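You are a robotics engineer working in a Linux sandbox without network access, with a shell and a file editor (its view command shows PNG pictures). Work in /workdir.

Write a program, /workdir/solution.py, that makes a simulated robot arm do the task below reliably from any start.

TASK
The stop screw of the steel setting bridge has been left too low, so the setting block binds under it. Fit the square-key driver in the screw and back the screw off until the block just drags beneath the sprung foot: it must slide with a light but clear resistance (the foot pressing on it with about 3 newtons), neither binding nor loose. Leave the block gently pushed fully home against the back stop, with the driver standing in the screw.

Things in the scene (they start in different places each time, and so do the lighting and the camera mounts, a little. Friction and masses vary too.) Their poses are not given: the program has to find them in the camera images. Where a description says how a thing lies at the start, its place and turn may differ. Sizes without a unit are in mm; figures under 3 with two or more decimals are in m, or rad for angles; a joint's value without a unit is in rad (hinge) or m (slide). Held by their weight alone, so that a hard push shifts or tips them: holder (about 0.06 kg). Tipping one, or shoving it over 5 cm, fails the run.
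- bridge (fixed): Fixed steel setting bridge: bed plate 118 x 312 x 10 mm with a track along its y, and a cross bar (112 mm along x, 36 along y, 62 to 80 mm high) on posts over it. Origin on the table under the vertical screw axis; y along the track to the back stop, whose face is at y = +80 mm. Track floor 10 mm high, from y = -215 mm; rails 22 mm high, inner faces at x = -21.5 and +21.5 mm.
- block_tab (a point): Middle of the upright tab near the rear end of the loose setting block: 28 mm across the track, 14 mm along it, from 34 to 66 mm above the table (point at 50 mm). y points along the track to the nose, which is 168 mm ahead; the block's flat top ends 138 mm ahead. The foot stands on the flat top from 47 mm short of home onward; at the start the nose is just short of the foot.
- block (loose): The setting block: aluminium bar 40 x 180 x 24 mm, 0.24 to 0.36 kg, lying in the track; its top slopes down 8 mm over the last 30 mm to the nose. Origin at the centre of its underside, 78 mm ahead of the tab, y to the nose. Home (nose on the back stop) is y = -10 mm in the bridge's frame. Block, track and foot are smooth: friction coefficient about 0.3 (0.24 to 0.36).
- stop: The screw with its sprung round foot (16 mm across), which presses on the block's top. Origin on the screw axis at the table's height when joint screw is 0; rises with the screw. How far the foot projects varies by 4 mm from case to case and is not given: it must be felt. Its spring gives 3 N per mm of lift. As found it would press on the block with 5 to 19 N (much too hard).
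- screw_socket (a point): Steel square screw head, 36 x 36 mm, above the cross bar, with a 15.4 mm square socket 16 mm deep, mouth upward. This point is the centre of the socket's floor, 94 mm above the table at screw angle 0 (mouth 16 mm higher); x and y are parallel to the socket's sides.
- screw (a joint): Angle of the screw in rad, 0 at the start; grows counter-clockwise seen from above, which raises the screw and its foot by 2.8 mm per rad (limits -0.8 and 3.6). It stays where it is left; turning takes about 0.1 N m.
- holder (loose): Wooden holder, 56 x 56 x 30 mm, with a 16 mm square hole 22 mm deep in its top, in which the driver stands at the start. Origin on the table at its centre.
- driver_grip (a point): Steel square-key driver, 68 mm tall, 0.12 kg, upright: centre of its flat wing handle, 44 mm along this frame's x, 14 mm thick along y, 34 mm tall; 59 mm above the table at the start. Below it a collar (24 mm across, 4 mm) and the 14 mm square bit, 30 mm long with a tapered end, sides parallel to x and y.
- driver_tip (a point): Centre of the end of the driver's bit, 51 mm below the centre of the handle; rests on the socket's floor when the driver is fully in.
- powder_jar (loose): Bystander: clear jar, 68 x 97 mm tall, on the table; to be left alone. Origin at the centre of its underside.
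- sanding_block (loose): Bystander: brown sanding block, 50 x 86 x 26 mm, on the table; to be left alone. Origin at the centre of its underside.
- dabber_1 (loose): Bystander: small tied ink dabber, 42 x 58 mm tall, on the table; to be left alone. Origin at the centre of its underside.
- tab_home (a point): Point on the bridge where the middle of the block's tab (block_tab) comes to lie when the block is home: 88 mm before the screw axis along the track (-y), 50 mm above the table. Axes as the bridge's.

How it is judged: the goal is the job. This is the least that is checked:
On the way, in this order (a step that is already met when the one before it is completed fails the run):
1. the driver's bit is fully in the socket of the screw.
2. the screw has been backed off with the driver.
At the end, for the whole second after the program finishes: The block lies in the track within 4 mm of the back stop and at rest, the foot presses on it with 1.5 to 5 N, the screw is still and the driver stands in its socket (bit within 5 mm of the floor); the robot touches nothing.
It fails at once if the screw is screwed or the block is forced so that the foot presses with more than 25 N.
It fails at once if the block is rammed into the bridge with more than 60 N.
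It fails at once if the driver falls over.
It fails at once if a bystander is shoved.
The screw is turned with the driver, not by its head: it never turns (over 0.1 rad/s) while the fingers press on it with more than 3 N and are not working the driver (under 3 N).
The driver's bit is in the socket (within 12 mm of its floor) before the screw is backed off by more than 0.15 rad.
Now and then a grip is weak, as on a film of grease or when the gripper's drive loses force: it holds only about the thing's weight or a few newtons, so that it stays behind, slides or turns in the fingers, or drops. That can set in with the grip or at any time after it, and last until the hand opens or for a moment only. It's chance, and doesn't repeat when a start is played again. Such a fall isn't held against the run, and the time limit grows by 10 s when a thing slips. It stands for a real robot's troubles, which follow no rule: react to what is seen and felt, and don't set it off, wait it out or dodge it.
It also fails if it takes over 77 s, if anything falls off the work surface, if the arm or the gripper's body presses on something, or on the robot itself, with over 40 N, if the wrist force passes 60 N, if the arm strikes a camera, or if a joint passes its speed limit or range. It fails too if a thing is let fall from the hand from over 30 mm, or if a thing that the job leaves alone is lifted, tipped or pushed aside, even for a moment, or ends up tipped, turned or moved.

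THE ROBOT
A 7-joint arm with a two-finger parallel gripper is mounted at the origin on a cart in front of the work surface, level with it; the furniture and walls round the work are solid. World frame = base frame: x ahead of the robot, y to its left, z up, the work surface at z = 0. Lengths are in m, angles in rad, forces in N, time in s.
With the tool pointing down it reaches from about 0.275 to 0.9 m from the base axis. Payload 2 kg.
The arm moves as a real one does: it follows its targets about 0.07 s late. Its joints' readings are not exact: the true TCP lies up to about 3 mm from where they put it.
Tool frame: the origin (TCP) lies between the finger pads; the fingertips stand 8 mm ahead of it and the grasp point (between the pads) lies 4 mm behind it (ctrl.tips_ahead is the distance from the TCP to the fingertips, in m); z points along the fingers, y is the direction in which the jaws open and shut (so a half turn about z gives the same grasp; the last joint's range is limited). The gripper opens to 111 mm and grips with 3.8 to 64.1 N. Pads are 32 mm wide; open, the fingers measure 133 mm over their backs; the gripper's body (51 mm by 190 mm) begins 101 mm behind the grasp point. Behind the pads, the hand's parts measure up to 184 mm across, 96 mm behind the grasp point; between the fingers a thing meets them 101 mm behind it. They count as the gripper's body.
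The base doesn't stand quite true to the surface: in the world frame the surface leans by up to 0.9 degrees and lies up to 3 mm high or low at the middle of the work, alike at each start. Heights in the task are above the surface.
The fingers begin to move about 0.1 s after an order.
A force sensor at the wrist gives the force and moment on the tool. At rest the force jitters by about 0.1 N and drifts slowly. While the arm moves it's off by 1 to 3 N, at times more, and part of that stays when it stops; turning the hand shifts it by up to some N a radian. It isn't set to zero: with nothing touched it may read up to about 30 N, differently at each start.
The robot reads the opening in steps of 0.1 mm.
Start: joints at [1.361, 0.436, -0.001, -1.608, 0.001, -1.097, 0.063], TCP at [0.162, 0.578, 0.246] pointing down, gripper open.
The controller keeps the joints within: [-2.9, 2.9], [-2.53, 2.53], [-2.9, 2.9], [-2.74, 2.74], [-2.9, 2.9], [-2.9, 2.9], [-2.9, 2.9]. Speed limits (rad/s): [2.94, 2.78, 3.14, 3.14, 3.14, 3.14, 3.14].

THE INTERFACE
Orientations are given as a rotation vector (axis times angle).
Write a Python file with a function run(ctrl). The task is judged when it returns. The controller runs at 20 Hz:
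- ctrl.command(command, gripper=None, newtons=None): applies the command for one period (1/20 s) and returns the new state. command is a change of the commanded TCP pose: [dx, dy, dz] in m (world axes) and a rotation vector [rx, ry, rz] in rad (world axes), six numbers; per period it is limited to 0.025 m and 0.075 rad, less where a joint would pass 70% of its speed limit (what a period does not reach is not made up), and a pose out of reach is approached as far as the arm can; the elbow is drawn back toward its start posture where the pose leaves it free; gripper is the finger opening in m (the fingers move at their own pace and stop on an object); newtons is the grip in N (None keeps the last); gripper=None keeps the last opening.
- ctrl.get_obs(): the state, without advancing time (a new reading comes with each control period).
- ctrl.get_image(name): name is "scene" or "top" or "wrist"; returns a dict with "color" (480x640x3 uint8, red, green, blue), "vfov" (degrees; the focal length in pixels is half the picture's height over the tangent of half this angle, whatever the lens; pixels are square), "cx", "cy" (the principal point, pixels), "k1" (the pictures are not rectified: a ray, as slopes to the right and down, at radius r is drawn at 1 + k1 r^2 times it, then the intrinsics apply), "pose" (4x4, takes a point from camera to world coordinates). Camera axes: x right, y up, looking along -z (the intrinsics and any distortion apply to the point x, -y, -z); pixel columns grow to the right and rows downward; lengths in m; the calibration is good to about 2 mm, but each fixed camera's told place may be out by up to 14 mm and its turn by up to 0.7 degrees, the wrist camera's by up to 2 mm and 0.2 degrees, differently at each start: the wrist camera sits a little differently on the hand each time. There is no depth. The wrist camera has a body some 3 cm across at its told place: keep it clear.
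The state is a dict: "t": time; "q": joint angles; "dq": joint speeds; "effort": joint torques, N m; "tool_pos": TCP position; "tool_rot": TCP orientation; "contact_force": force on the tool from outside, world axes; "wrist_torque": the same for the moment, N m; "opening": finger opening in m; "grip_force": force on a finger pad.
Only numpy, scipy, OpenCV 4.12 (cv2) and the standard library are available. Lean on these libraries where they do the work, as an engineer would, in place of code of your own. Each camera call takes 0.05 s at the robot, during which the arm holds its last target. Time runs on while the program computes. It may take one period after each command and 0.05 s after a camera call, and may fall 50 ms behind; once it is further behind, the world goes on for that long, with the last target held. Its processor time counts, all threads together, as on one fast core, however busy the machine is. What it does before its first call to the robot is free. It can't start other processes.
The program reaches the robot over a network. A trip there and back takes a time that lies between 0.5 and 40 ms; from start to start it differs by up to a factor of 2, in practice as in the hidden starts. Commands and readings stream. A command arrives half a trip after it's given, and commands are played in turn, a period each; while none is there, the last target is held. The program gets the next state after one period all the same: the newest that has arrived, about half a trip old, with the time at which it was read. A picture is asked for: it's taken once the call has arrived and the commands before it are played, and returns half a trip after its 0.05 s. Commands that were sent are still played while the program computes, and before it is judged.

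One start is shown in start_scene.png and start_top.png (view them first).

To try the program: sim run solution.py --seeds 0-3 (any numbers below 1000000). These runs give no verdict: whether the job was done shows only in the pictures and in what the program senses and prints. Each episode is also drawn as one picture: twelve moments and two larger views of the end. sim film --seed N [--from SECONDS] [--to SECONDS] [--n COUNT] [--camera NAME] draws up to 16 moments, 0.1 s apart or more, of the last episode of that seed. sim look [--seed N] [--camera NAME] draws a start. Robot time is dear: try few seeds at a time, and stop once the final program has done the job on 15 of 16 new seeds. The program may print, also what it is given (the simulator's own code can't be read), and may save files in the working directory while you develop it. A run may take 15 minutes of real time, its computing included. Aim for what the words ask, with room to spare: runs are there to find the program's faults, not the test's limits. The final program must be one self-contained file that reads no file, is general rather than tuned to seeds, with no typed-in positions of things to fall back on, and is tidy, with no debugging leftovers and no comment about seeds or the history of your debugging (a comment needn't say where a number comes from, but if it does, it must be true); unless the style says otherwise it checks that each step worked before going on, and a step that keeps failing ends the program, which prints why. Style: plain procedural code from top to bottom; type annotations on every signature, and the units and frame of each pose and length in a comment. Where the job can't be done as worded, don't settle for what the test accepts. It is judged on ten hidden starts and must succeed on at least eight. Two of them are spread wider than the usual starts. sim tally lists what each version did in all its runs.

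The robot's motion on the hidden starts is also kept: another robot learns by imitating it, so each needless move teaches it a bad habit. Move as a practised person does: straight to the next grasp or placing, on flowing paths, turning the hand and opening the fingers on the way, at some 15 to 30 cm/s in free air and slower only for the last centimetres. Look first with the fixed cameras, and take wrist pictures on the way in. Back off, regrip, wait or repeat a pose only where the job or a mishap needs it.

View /workdir/start_scene.png

View /workdir/start_top.png

```bash
cd /workdir; ls -la; sim --help; sim run --help; sim look --help; sim film --help; python3 -c "import numpy,scipy,cv2;print(numpy.__version__,scipy.__version__,cv2.__version__)"; nproc
```

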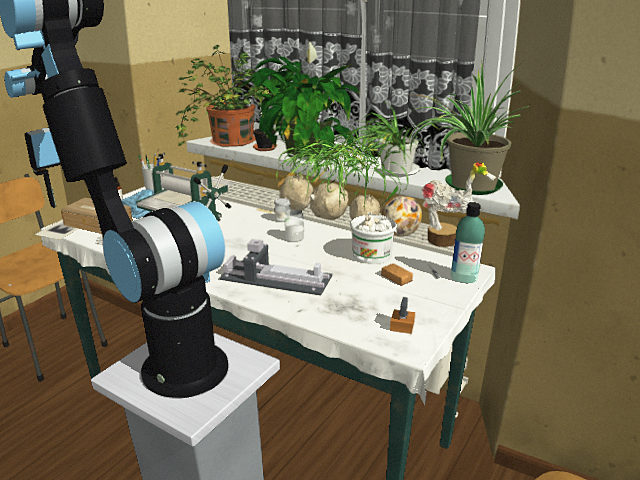

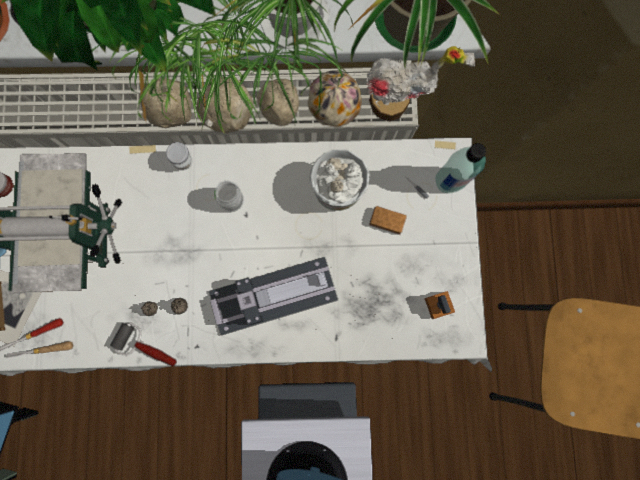

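```text
total 1108
drwxr-xr-x  3 agent agent   4096 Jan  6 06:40 .
drwxr-xr-x 23 root  root    4096 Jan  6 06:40 ..
drwxr-xr-x  2 agent agent   4096 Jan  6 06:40 pics
-rw-r--r--  1 agent agent 579954 Jan  1  1970 start_scene.png
-rw-r--r--  1 agent agent 537172 Jan  1  1970 start_top.png
usage: sim [-h] {run,look,film,tally} ...

positional arguments:
  {run,look,film,tally}

options:
  -h, --help            show this help message and exit
usage: sim run [-h] [--seeds SEEDS] [--film] program

positional arguments:
  program

options:
  -h, --help     show this help message and exit
  --seeds SEEDS
  --film
usage: sim look [-h] [--seed SEED] [--camera CAMERA]

options:
  -h, --help       show this help message and exit
  --seed SEED
  --camera CAMERA
usage: sim film [-h] [--seed SEED] [--from START] [--to STOP] [--n N]
                [--camera CAMERA]

options:
  -h, --help       show this help message and exit
  --seed SEED
  --from START
  --to STOP
  --n N
  --camera CAMERA
2.3.5 1.16.1 4.12.0
4
```

```bash
cd /workdir; mkdir -p data; cat > grab.py <<'E'
import numpy as np, pickle, time, os
def run(ctrl):
    o=ctrl.get_obs()
    d={n:ctrl.get_image(n) for n in ("top","scene","wrist")}
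    d['obs']=o
    k=len([f for f in os.listdir('data') if f.startswith('s')])
    pickle.dump(d,open('data/s%02d_%d.pkl'%(k,int(abs(o['contact_force'][0])*1e6)),'wb'))
    np.set_printoptions(precision=4,suppress=True)
    print(o)
    for n in ("top","scene","wrist"): print(n,{k:v for k,v in d[n].items() if k!='color'})
    print([a for a in dir(ctrl) if not a.startswith('_')], ctrl.tips_ahead)
E
time sim run grab.py --seeds 0; ls data pics; sim look --seed 1 --camera top; sim tally
```

```text
seed 0: ran (1.54 s)
  peaks (forces smoothed over 0.04 s; joint_speed as a share of its limit): {'wrist_N': 0.03, 'joint_speed': 0.0}
  printed:
    {'t': 0.0, 'q': array([ 1.3614,  0.4363, -0.0011, -1.609 ,  0.0007, -1.0971,  0.063 ]), 'dq': array([-0.0009, -0.0006, -0.0009, -0.    ,  0.0005,  0.0013,  0.0002]), 'effort': array([ -0.3378, -45.1535,  -2.2718,  13.7964,  -0.7419,  -0.0251,
             0.0037]), 'tool_pos': array([0.162 , 0.5773, 0.2462]), 'tool_rot': array([ 2.5035,  1.8973, -0.0012]), 'contact_force': array([  7.0222,  13.762 , -23.0684]), 'wrist_torque': array([ 0.3497, -0.4261, -0.1494]), 'grip_force': 0.0, 'opening': 0.11114199999999999}
    top {'vfov': 47.829603451624834, 'cx': 307.01331983666336, 'cy': 246.26776236318676, 'k1': 0.04387132649107554, 'pose': array([[-0.0031,  0.9931, -0.1176,  0.4173],
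           [-0.9999, -0.0042, -0.0095, -0.0147],
           [-0.01  ,  0.1175,  0.993 ,  1.3933],
           [ 0.    ,  0.    ,  0.    ,  1.    ]])}
    scene {'vfov': 46.842253163372916, 'cx': 319.69241820355, 'cy': 247.9379493600856, 'k1': -0.16432551500216608, 'pose': array([[ 0.515 ,  0.4096, -0.753 , -0.6598],
           [-0.8558,  0.195 , -0.4792, -0.8039],
           [-0.0494,  0.8912,  0.451 ,  0.8065],
           [ 0.    ,  0.    ,  0.    ,  1.    ]])}
    wrist {'vfov': 53.30588268927982, 'cx': 317.75010670125346, 'cy': 244.27159674282396, 'k1': 0.006605686053707241, 'pose': array([[ 0.9627,  0.2616,  0.0698,  0.1923],
           [-0.2707,  0.9311,  0.2446,  0.6523],
           [-0.001 , -0.2544,  0.9671,  0.4342],
           [ 0.    ,  0.    ,  0.    ,  1.    ]])}
    ['MotionError', 'command', 'get_image', 'get_obs', 'tips_ahead'] 0.008
1 run
data:
s00_7022190.pkl

pics:
picture: /workdir/pics/look_1.png
version 1, grab.py: 1 runs, on seeds 0; peak wrist force 0 N, highest fall 0 mm, largest shift of a thing to be left alone 0 mm
The program as it stands hasn't run.

real	0m13.503s
user	0m0.035s
sys	0m0.016s
```

```bash
cd /workdir; for s in 2 3 4 5 6 7 8 9 10 11 12; do sim look --seed $s --camera top; done; python3 -c "
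import cv2,numpy as np
im=[cv2.imread('pics/look_%d.png'%s) for s in range(1,13)]
print(im[0].shape)
im=[i[100:420,60:560] for i in im]
cv2.imwrite('m.png',np.vstack([np.hstack(im[i:i+3]) for i in range(0,12,3)]))
"; sim tally
```

View /workdir/m.png

```text
picture: /workdir/pics/look_2.png
picture: /workdir/pics/look_3.png
picture: /workdir/pics/look_4.png
picture: /workdir/pics/look_5.png
picture: /workdir/pics/look_6.png
picture: /workdir/pics/look_7.png
picture: /workdir/pics/look_8.png
picture: /workdir/pics/look_9.png
picture: /workdir/pics/look_10.png
picture: /workdir/pics/look_11.png
picture: /workdir/pics/look_12.png
(480, 640, 3)
version 1, grab.py: 1 runs, on seeds 0; peak wrist force 0 N, highest fall 0 mm, largest shift of a thing to be left alone 0 mm
The program as it stands hasn't run.
```

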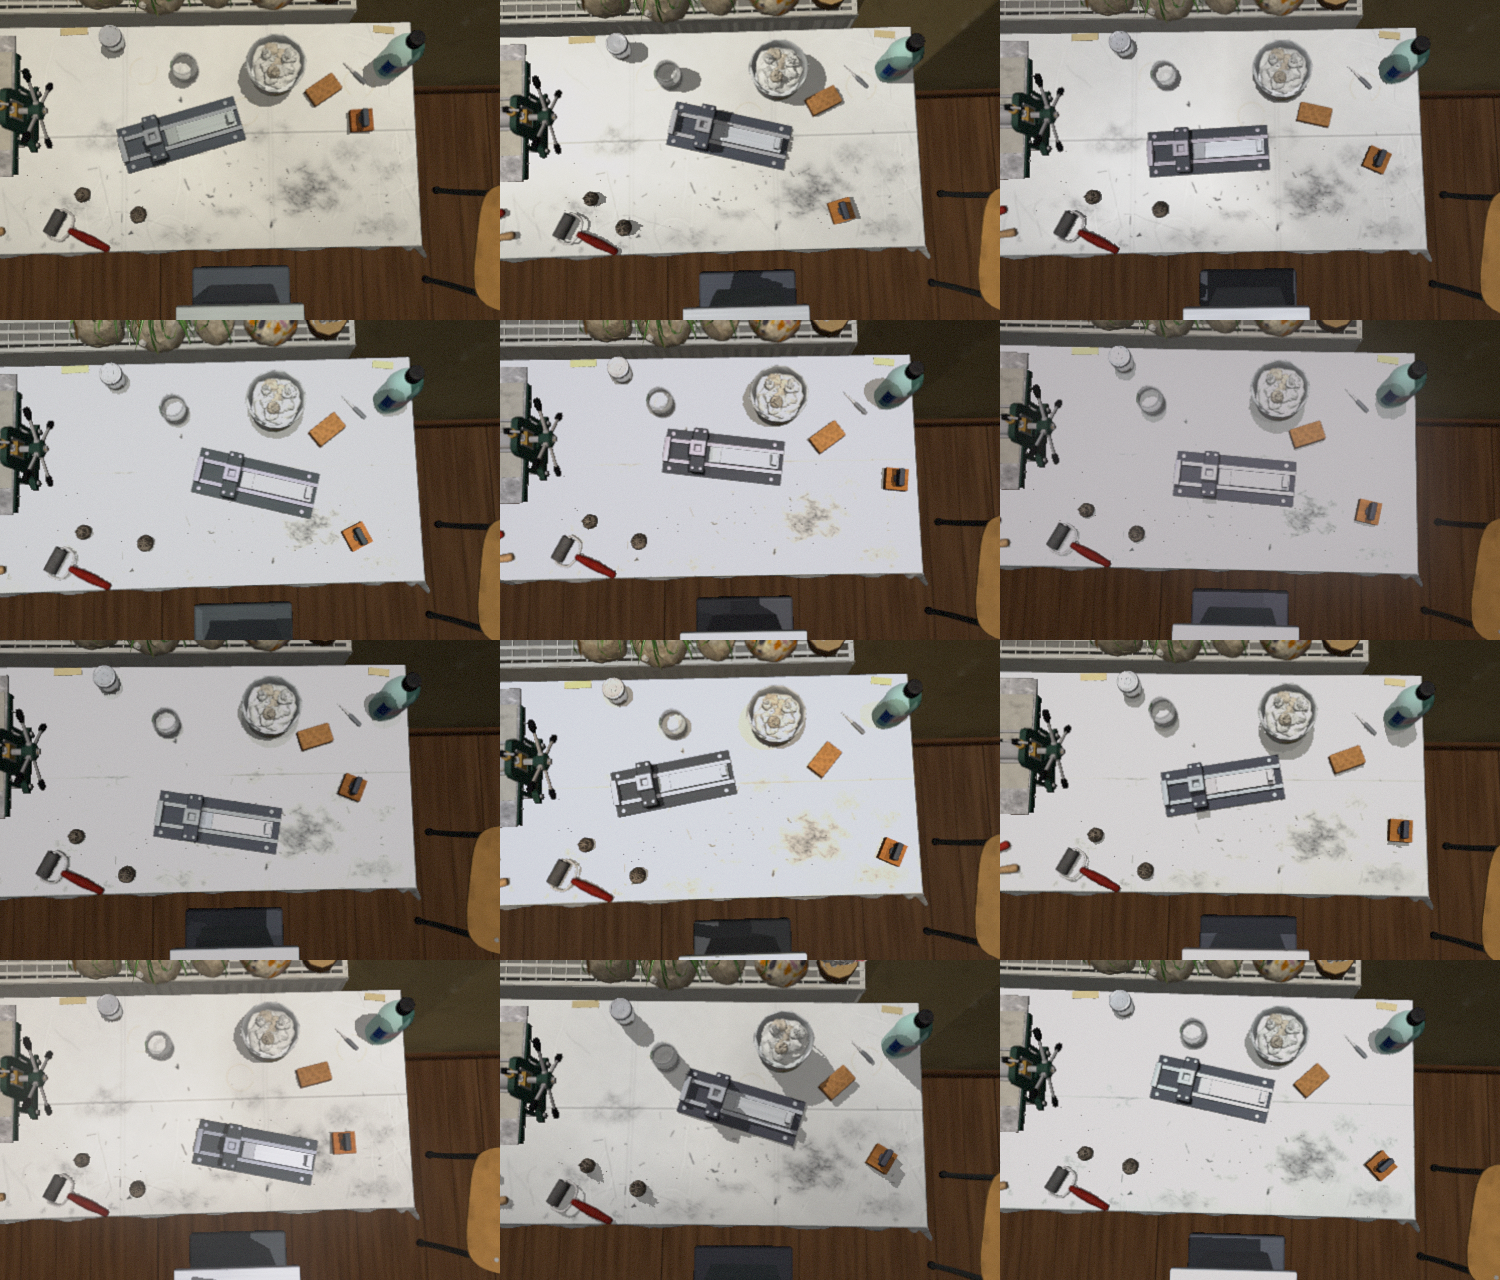

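```bash
cd /workdir; cat > lib.py <<'E'
import numpy as np, cv2
from scipy.spatial.transform import Rotation as R
def project(c,P):
    T=c['pose']; p=(np.asarray(P)-T[:3,3])@T[:3,:3]
    f=240/np.tan(np.radians(c['vfov'])/2)
    x=p[...,0]/-p[...,2]; y=p[...,1]/p[...,2]
    s=f*(1+c['k1']*(x*x+y*y))
    return np.stack([c['cx']+s*x,c['cy']+s*y],-1)
def ortho(c,z,x0,x1,y0,y1,res):
    X,Y=np.meshgrid(np.arange(x1,x0,-res),np.arange(y1,y0,-res),indexing='ij')
    uv=project(c,np.stack([X,Y,X*0+z],-1)).astype('f4')
    return cv2.remap(c['color'],uv[...,0],uv[...,1],cv2.INTER_CUBIC)
E
python3 -c "
from lib import *
import pickle,glob
d=pickle.load(open(glob.glob('data/s00*')[0],'rb'))
a=ortho(d['top'],.01,.25,.85,-.5,.4,.001)
cv2.imwrite('m.png',np.hstack([a,np.pad(d['wrist']['color'],((0,a.shape[0]-480),(0,0),(0,0)))])[...,::-1])
T=d['wrist']['pose'];o=d['obs'];Rt=R.from_rotvec(o['tool_rot']).as_matrix()
print(Rt,Rt.T@(T[:3,3]-o['tool_pos']),Rt.T@T[:3,:3])
"
```

View /workdir/m.png

```text
[[ 2.70341819e-01  9.62764344e-01 -3.44674170e-04]
 [ 9.62764050e-01 -2.70342009e-01 -7.63121906e-04]
 [-8.27886469e-04 -1.25536136e-04 -9.99999649e-01]] [ 0.08027756  0.00887782 -0.18812286] [[-3.90445214e-04  9.67304013e-01  2.53619388e-01]
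 [ 9.99999505e-01  1.45658030e-04  9.83952472e-04]
 [ 9.14839474e-04  2.53619647e-01 -9.67303591e-01]]
```

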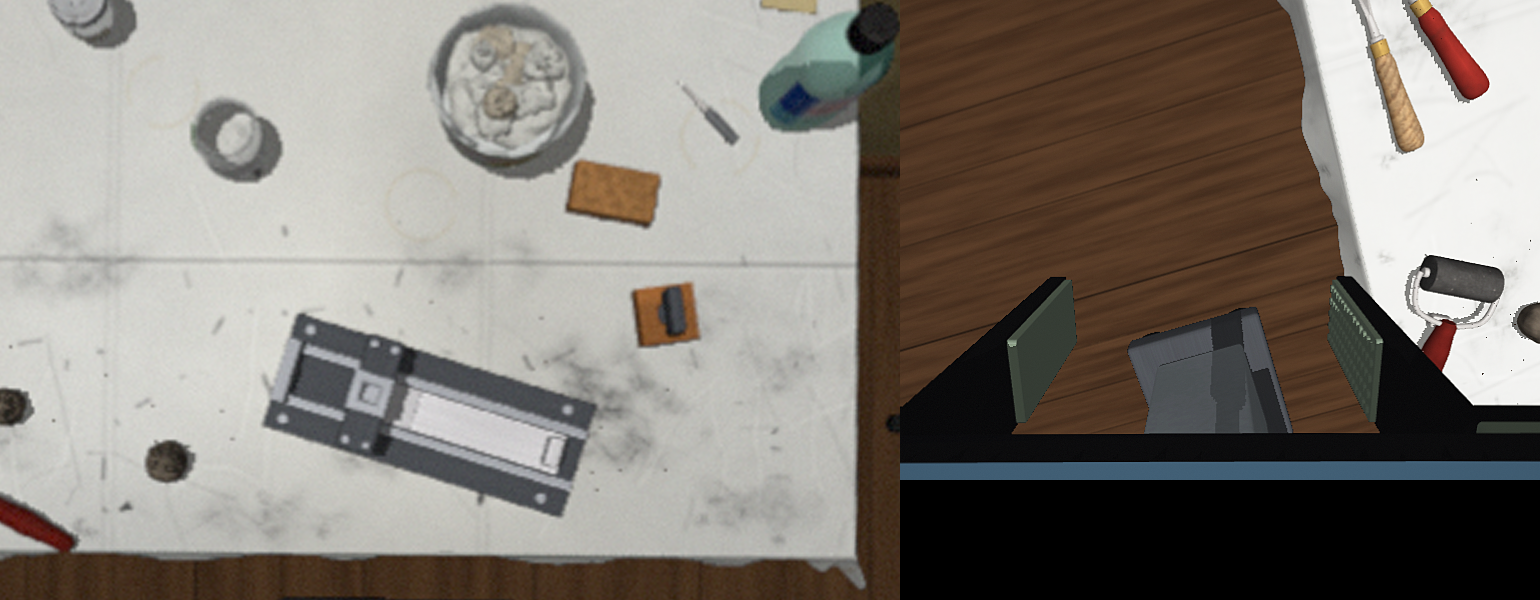

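```bash
cd /workdir; cat > ex1.py <<'E'
import numpy as np, pickle
from scipy.spatial.transform import Rotation as R
def rot(a): return R.from_matrix(np.array([[np.cos(a),np.sin(a),0],[np.sin(a),-np.cos(a),0],[0,0,-1]]))
def run(ctrl):
    o=ctrl.get_obs(); S={'p':o['tool_pos'].copy(),'r':R.from_rotvec(o['tool_rot'])}
    log=[];pics=[]
    def step(p,r,g=None):
        o=ctrl.command(np.r_[p-S['p'],(r*S['r'].inv()).as_rotvec()],gripper=g); S['p']=p;S['r']=r
        o=dict(o);o['cmd']=p.copy();log.append(o)
    def move(p,a,T,g=None,lin=False):
        p0,r0=S['p'],S['r'];w=(rot(a)*r0.inv()).as_rotvec();n=int(T*20)
        for i in range(1,n+1):
            s=i/n
            if not lin: s=s**3*(10-15*s+6*s*s)
            step(p0+(np.array(p)-p0)*s,R.from_rotvec(w*s)*r0,g)
    def wait(n):
        for i in range(n): step(S['p'],S['r'])
    def pic():
        c=ctrl.get_image('wrist');c['obs']=ctrl.get_obs();pics.append(c)
    top=ctrl.get_image('top');scene=ctrl.get_image('scene')
    a=np.radians(73.5);u=np.array([np.cos(a),np.sin(a),0]);B=np.array([.457,.03,0]);Z=np.array([0,0,1.])
    move(B+.02*u+.26*Z,a,2.8,0.0);pic();wait(3);pic()
    move(B-.06*u+.2*Z,a,.8);pic();wait(3);pic()
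    move(B-.13*u+.14*Z,a,.8);wait(3);pic()
    move(B-.21*u+.10*Z,a,.8);wait(10);pic()
    move(B-.17*u+.10*Z,a,2,lin=True);wait(10)
    move(B-.11*u+.10*Z,a,1.5,lin=True);wait(10)
    move(B-.15*u+.10*Z,a,2,lin=True);wait(10)
    move(B-.13*u+.10*Z,a,2,lin=True);wait(10)
    H=np.array([.535,-.262,0])
    move(H+.18*Z,.1,2,.06);wait(3);pic()
    move(H+.11*Z,.1,.8);wait(3);pic()
    move(H+.2*Z,.1,.8)
    move(B+.2*Z,a-np.pi/2,2);wait(3);pic()
    move(B+.145*Z,a-np.pi/2,1);wait(10);pic()
    move(B+.145*Z,a,2);wait(10);pic()
    pickle.dump((log,pics,top,scene),open('data/ex1.pkl','wb'))
E
sim run ex1.py --seeds 0; python3 -c "
import pickle,cv2,numpy as np
log,pics,top,scene=pickle.load(open('data/ex1.pkl','rb'))
im=[pics[i]['color'] for i in (1,3,4,5,6,7,8,9,10)]
cv2.imwrite('m.png',np.vstack([np.hstack(im[i:i+3]) for i in (0,3,6)])[...,::-1])
for p in pics: print(p['pose'][:3,3],p['obs']['tool_pos'],p['obs']['t'])
"; python3 -c "import matplotlib"
```

View /workdir/m.png

```text
seed 0: ran (28.29 s, 0.24 s of it while the program computed)
  peaks (forces smoothed over 0.04 s; joint_speed as a share of its limit): {'wrist_N': 1.28, 'joint_speed': 0.43}
seed 0 drawn, picture: /workdir/pics/film_2_0.png
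1 run
[0.49381009 0.12422674 0.44845492] [0.46280906 0.0502616  0.26005439] 3.025
[0.49433012 0.12469321 0.44838995] [0.46316005 0.05037906 0.26027084] 3.25
[0.47110413 0.04483467 0.38822933] [ 0.43940945 -0.02905     0.19993103] 4.1333
[0.47155641 0.04803215 0.38843608] [ 0.44061492 -0.02582401  0.20036372] 4.3583
[ 0.45175017 -0.01990958  0.3283521 ] [ 0.42074164 -0.09354946  0.14041874] 5.3917
[ 0.42898204 -0.0957706   0.28854847] [ 0.39778553 -0.17034958  0.10031638] 6.775
[ 0.6160516  -0.26223455  0.36826464] [ 0.53520116 -0.26124242  0.18037596] 18.5083
[ 0.61591665 -0.26252841  0.29808229] [ 0.53543337 -0.26169231  0.11043129] 19.5417
[ 0.53150123 -0.0009568   0.38832894] [0.45714647 0.0301509  0.20014508] 22.5667
[ 0.53147568 -0.00079496  0.33348403] [0.45717552 0.0305106  0.14529937] 24.15
[0.48846241 0.10479655 0.33351916] [0.45729495 0.03044732 0.14531576] 26.7333
Traceback (most recent call last):
  File "<string>", line 1, in <module>
    import matplotlib
ModuleNotFoundError: No module named 'matplotlib'
```

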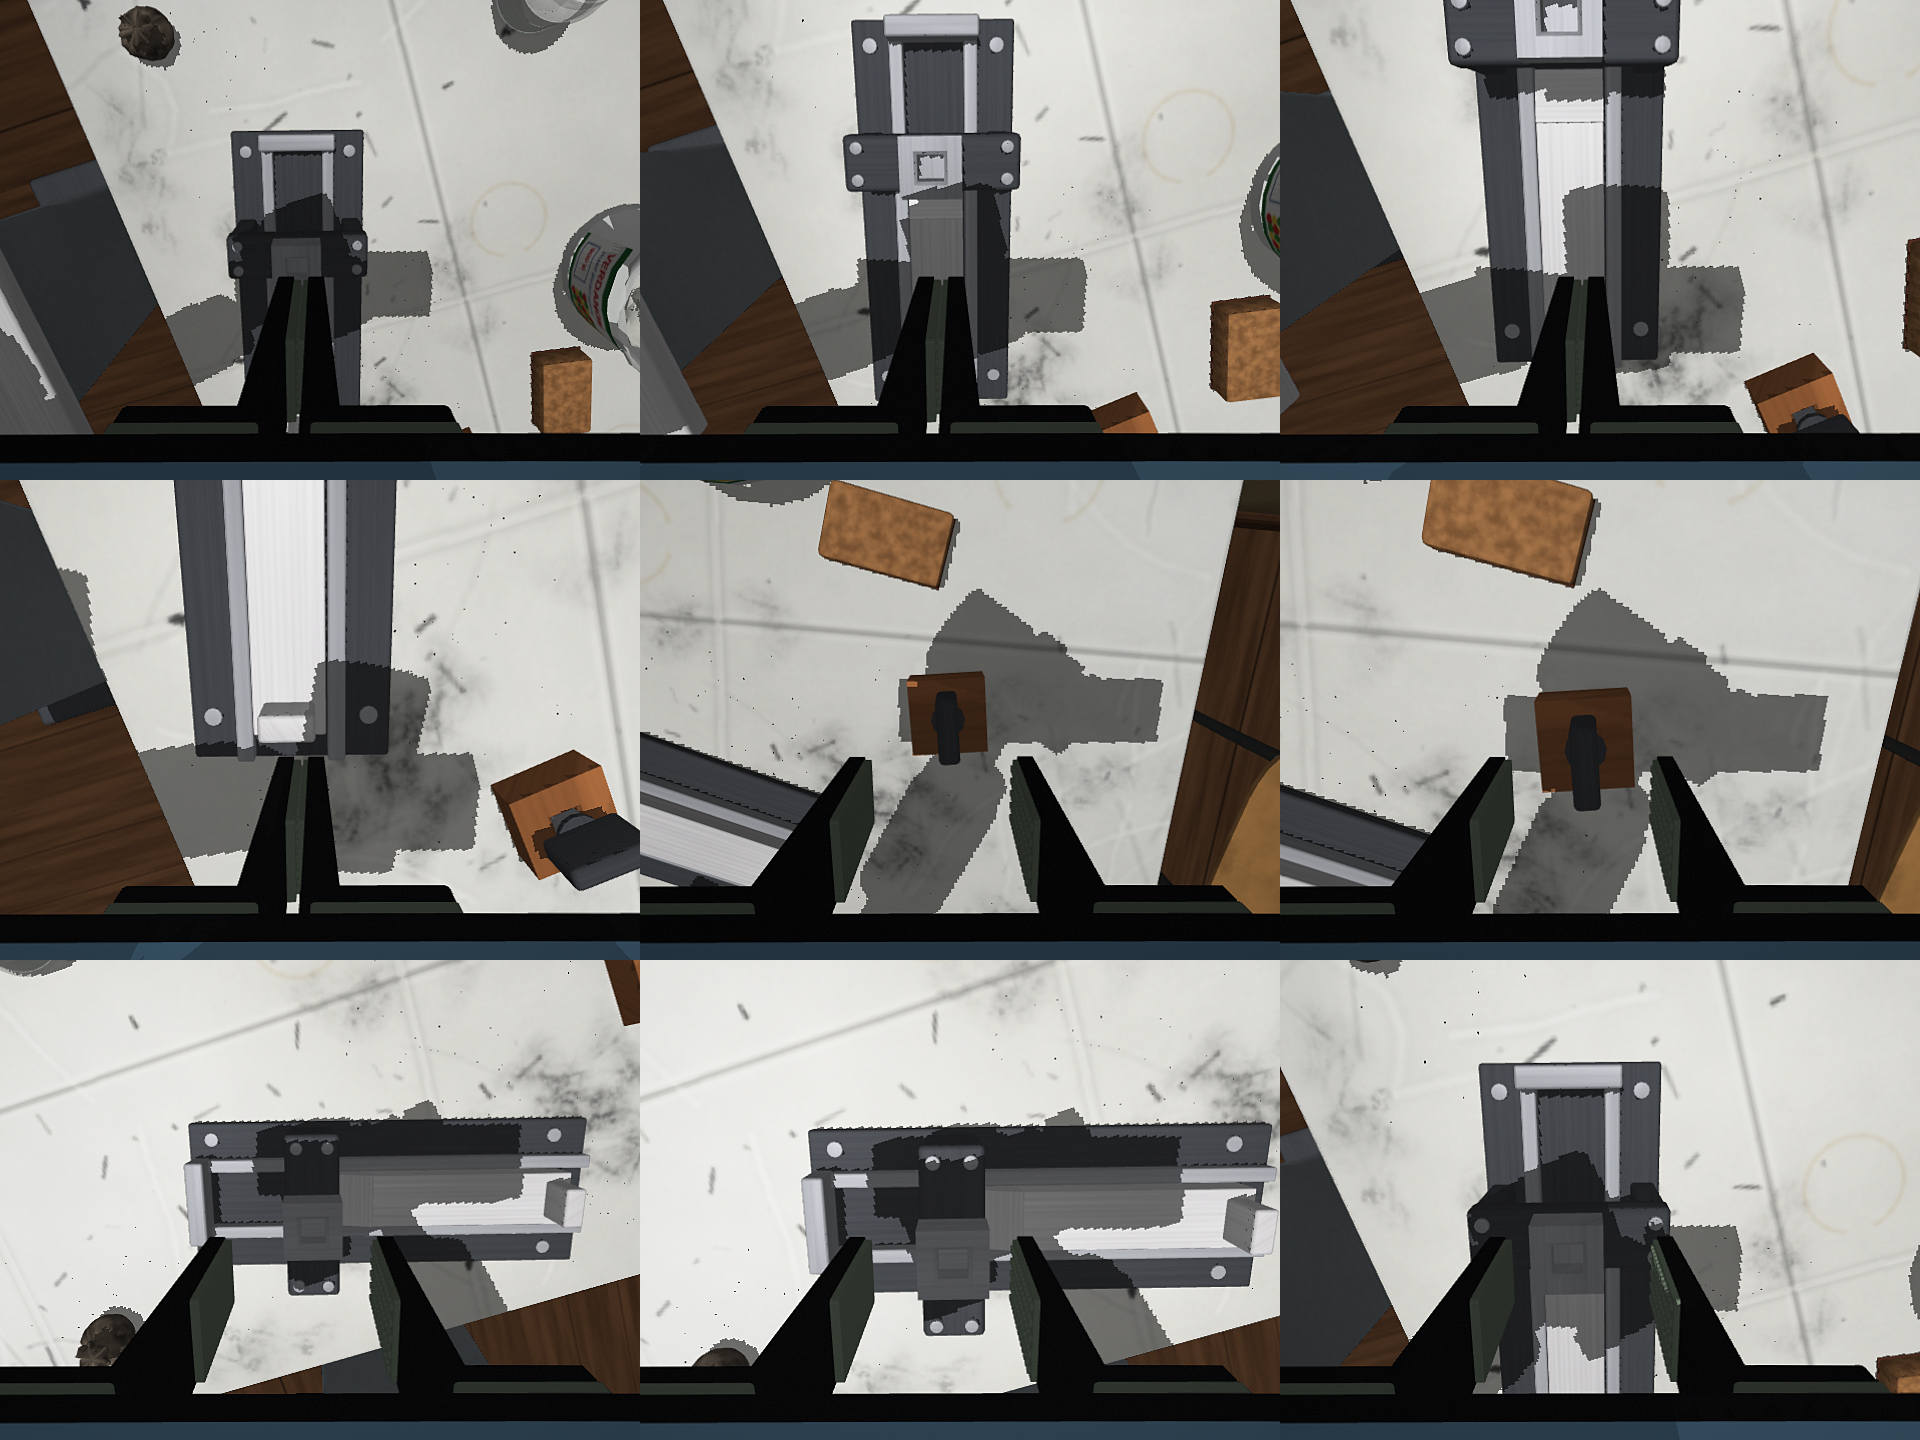

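```bash
cd /workdir; cat >> lib.py <<'E'
def plot(panels,fn='m.png',W=1600,H=260):
    out=[]
    cols=[(0,0,220),(0,150,0),(220,0,0),(0,0,0),(200,0,200),(0,160,200)]
    for title,x,ys in panels:
        im=np.full((H,W,3),255,'u1');ys=np.array(ys,float).reshape(len(x),-1);x=np.array(x)
        lo,hi=np.nanmin(ys),np.nanmax(ys);hi+=1e-9;x0,x1=x.min(),x.max()
        fx=lambda v:60+(v-x0)/(x1-x0)*(W-70);fy=lambda v:H-20-(v-lo)/(hi-lo)*(H-35)
        def ticks(a,b,n):
            s=10**np.floor(np.log10((b-a)/n));s*=[k for k in(1,2,5,10) if (b-a)/(s*k)<=n][0]
            return np.arange(np.ceil(a/s)*s,b,s)
        for v in ticks(lo,hi,10):
            cv2.line(im,(60,int(fy(v))),(W,int(fy(v))),(220,220,220));cv2.putText(im,'%.4g'%round(v,8),(2,int(fy(v))+4),0,.4,(0,0,0))
        for v in ticks(x0,x1,30):
            cv2.line(im,(int(fx(v)),0),(int(fx(v)),H-20),(220,220,220));cv2.putText(im,'%.4g'%round(v,8),(int(fx(v))-10,H-5),0,.4,(0,0,0))
        for k in range(ys.shape[1]):
            cv2.polylines(im,[np.int32(np.c_[fx(x),fy(ys[:,k])])],False,cols[k%6],1,cv2.LINE_AA)
        cv2.putText(im,title,(70,14),0,.5,(0,0,0));out.append(im)
    cv2.imwrite(fn,np.vstack(out))
E
python3 -c "
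from lib import *
import pickle
log,pics,top,scene=pickle.load(open('data/ex1.pkl','rb'))
g=lambda k:np.array([o[k] for o in log])
t=g('t');F=g('contact_force');M=g('wrist_torque')
plot([('F',t,F-F[0]),('M',t,M-M[0]),('v',t,np.gradient(g('tool_pos'),axis=0)*20),('dq',t,g('dq')[:,[0,1,3,5,6]]),('err',t,np.clip(g('tool_pos')-g('cmd'),-.004,.004)*1000),('open',t,g('opening'))])
print(np.diff(t)[:80])
"
```

View /workdir/m.png

```text
[0.05   0.05   0.05   0.05   0.05   0.05   0.05   0.05   0.05   0.05
 0.05   0.05   0.05   0.05   0.05   0.05   0.05   0.05   0.05   0.05
 0.05   0.05   0.05   0.05   0.05   0.05   0.05   0.05   0.05   0.05
 0.05   0.05   0.05   0.05   0.05   0.05   0.05   0.05   0.05   0.05
 0.05   0.05   0.05   0.05   0.05   0.05   0.05   0.05   0.05   0.05
 0.05   0.05   0.05   0.05   0.05   0.1333 0.05   0.05   0.125  0.05
 0.05   0.05   0.05   0.05   0.05   0.05   0.05   0.05   0.05   0.05
 0.05   0.05   0.05   0.05   0.1333 0.05   0.05   0.125  0.05   0.05  ]
```

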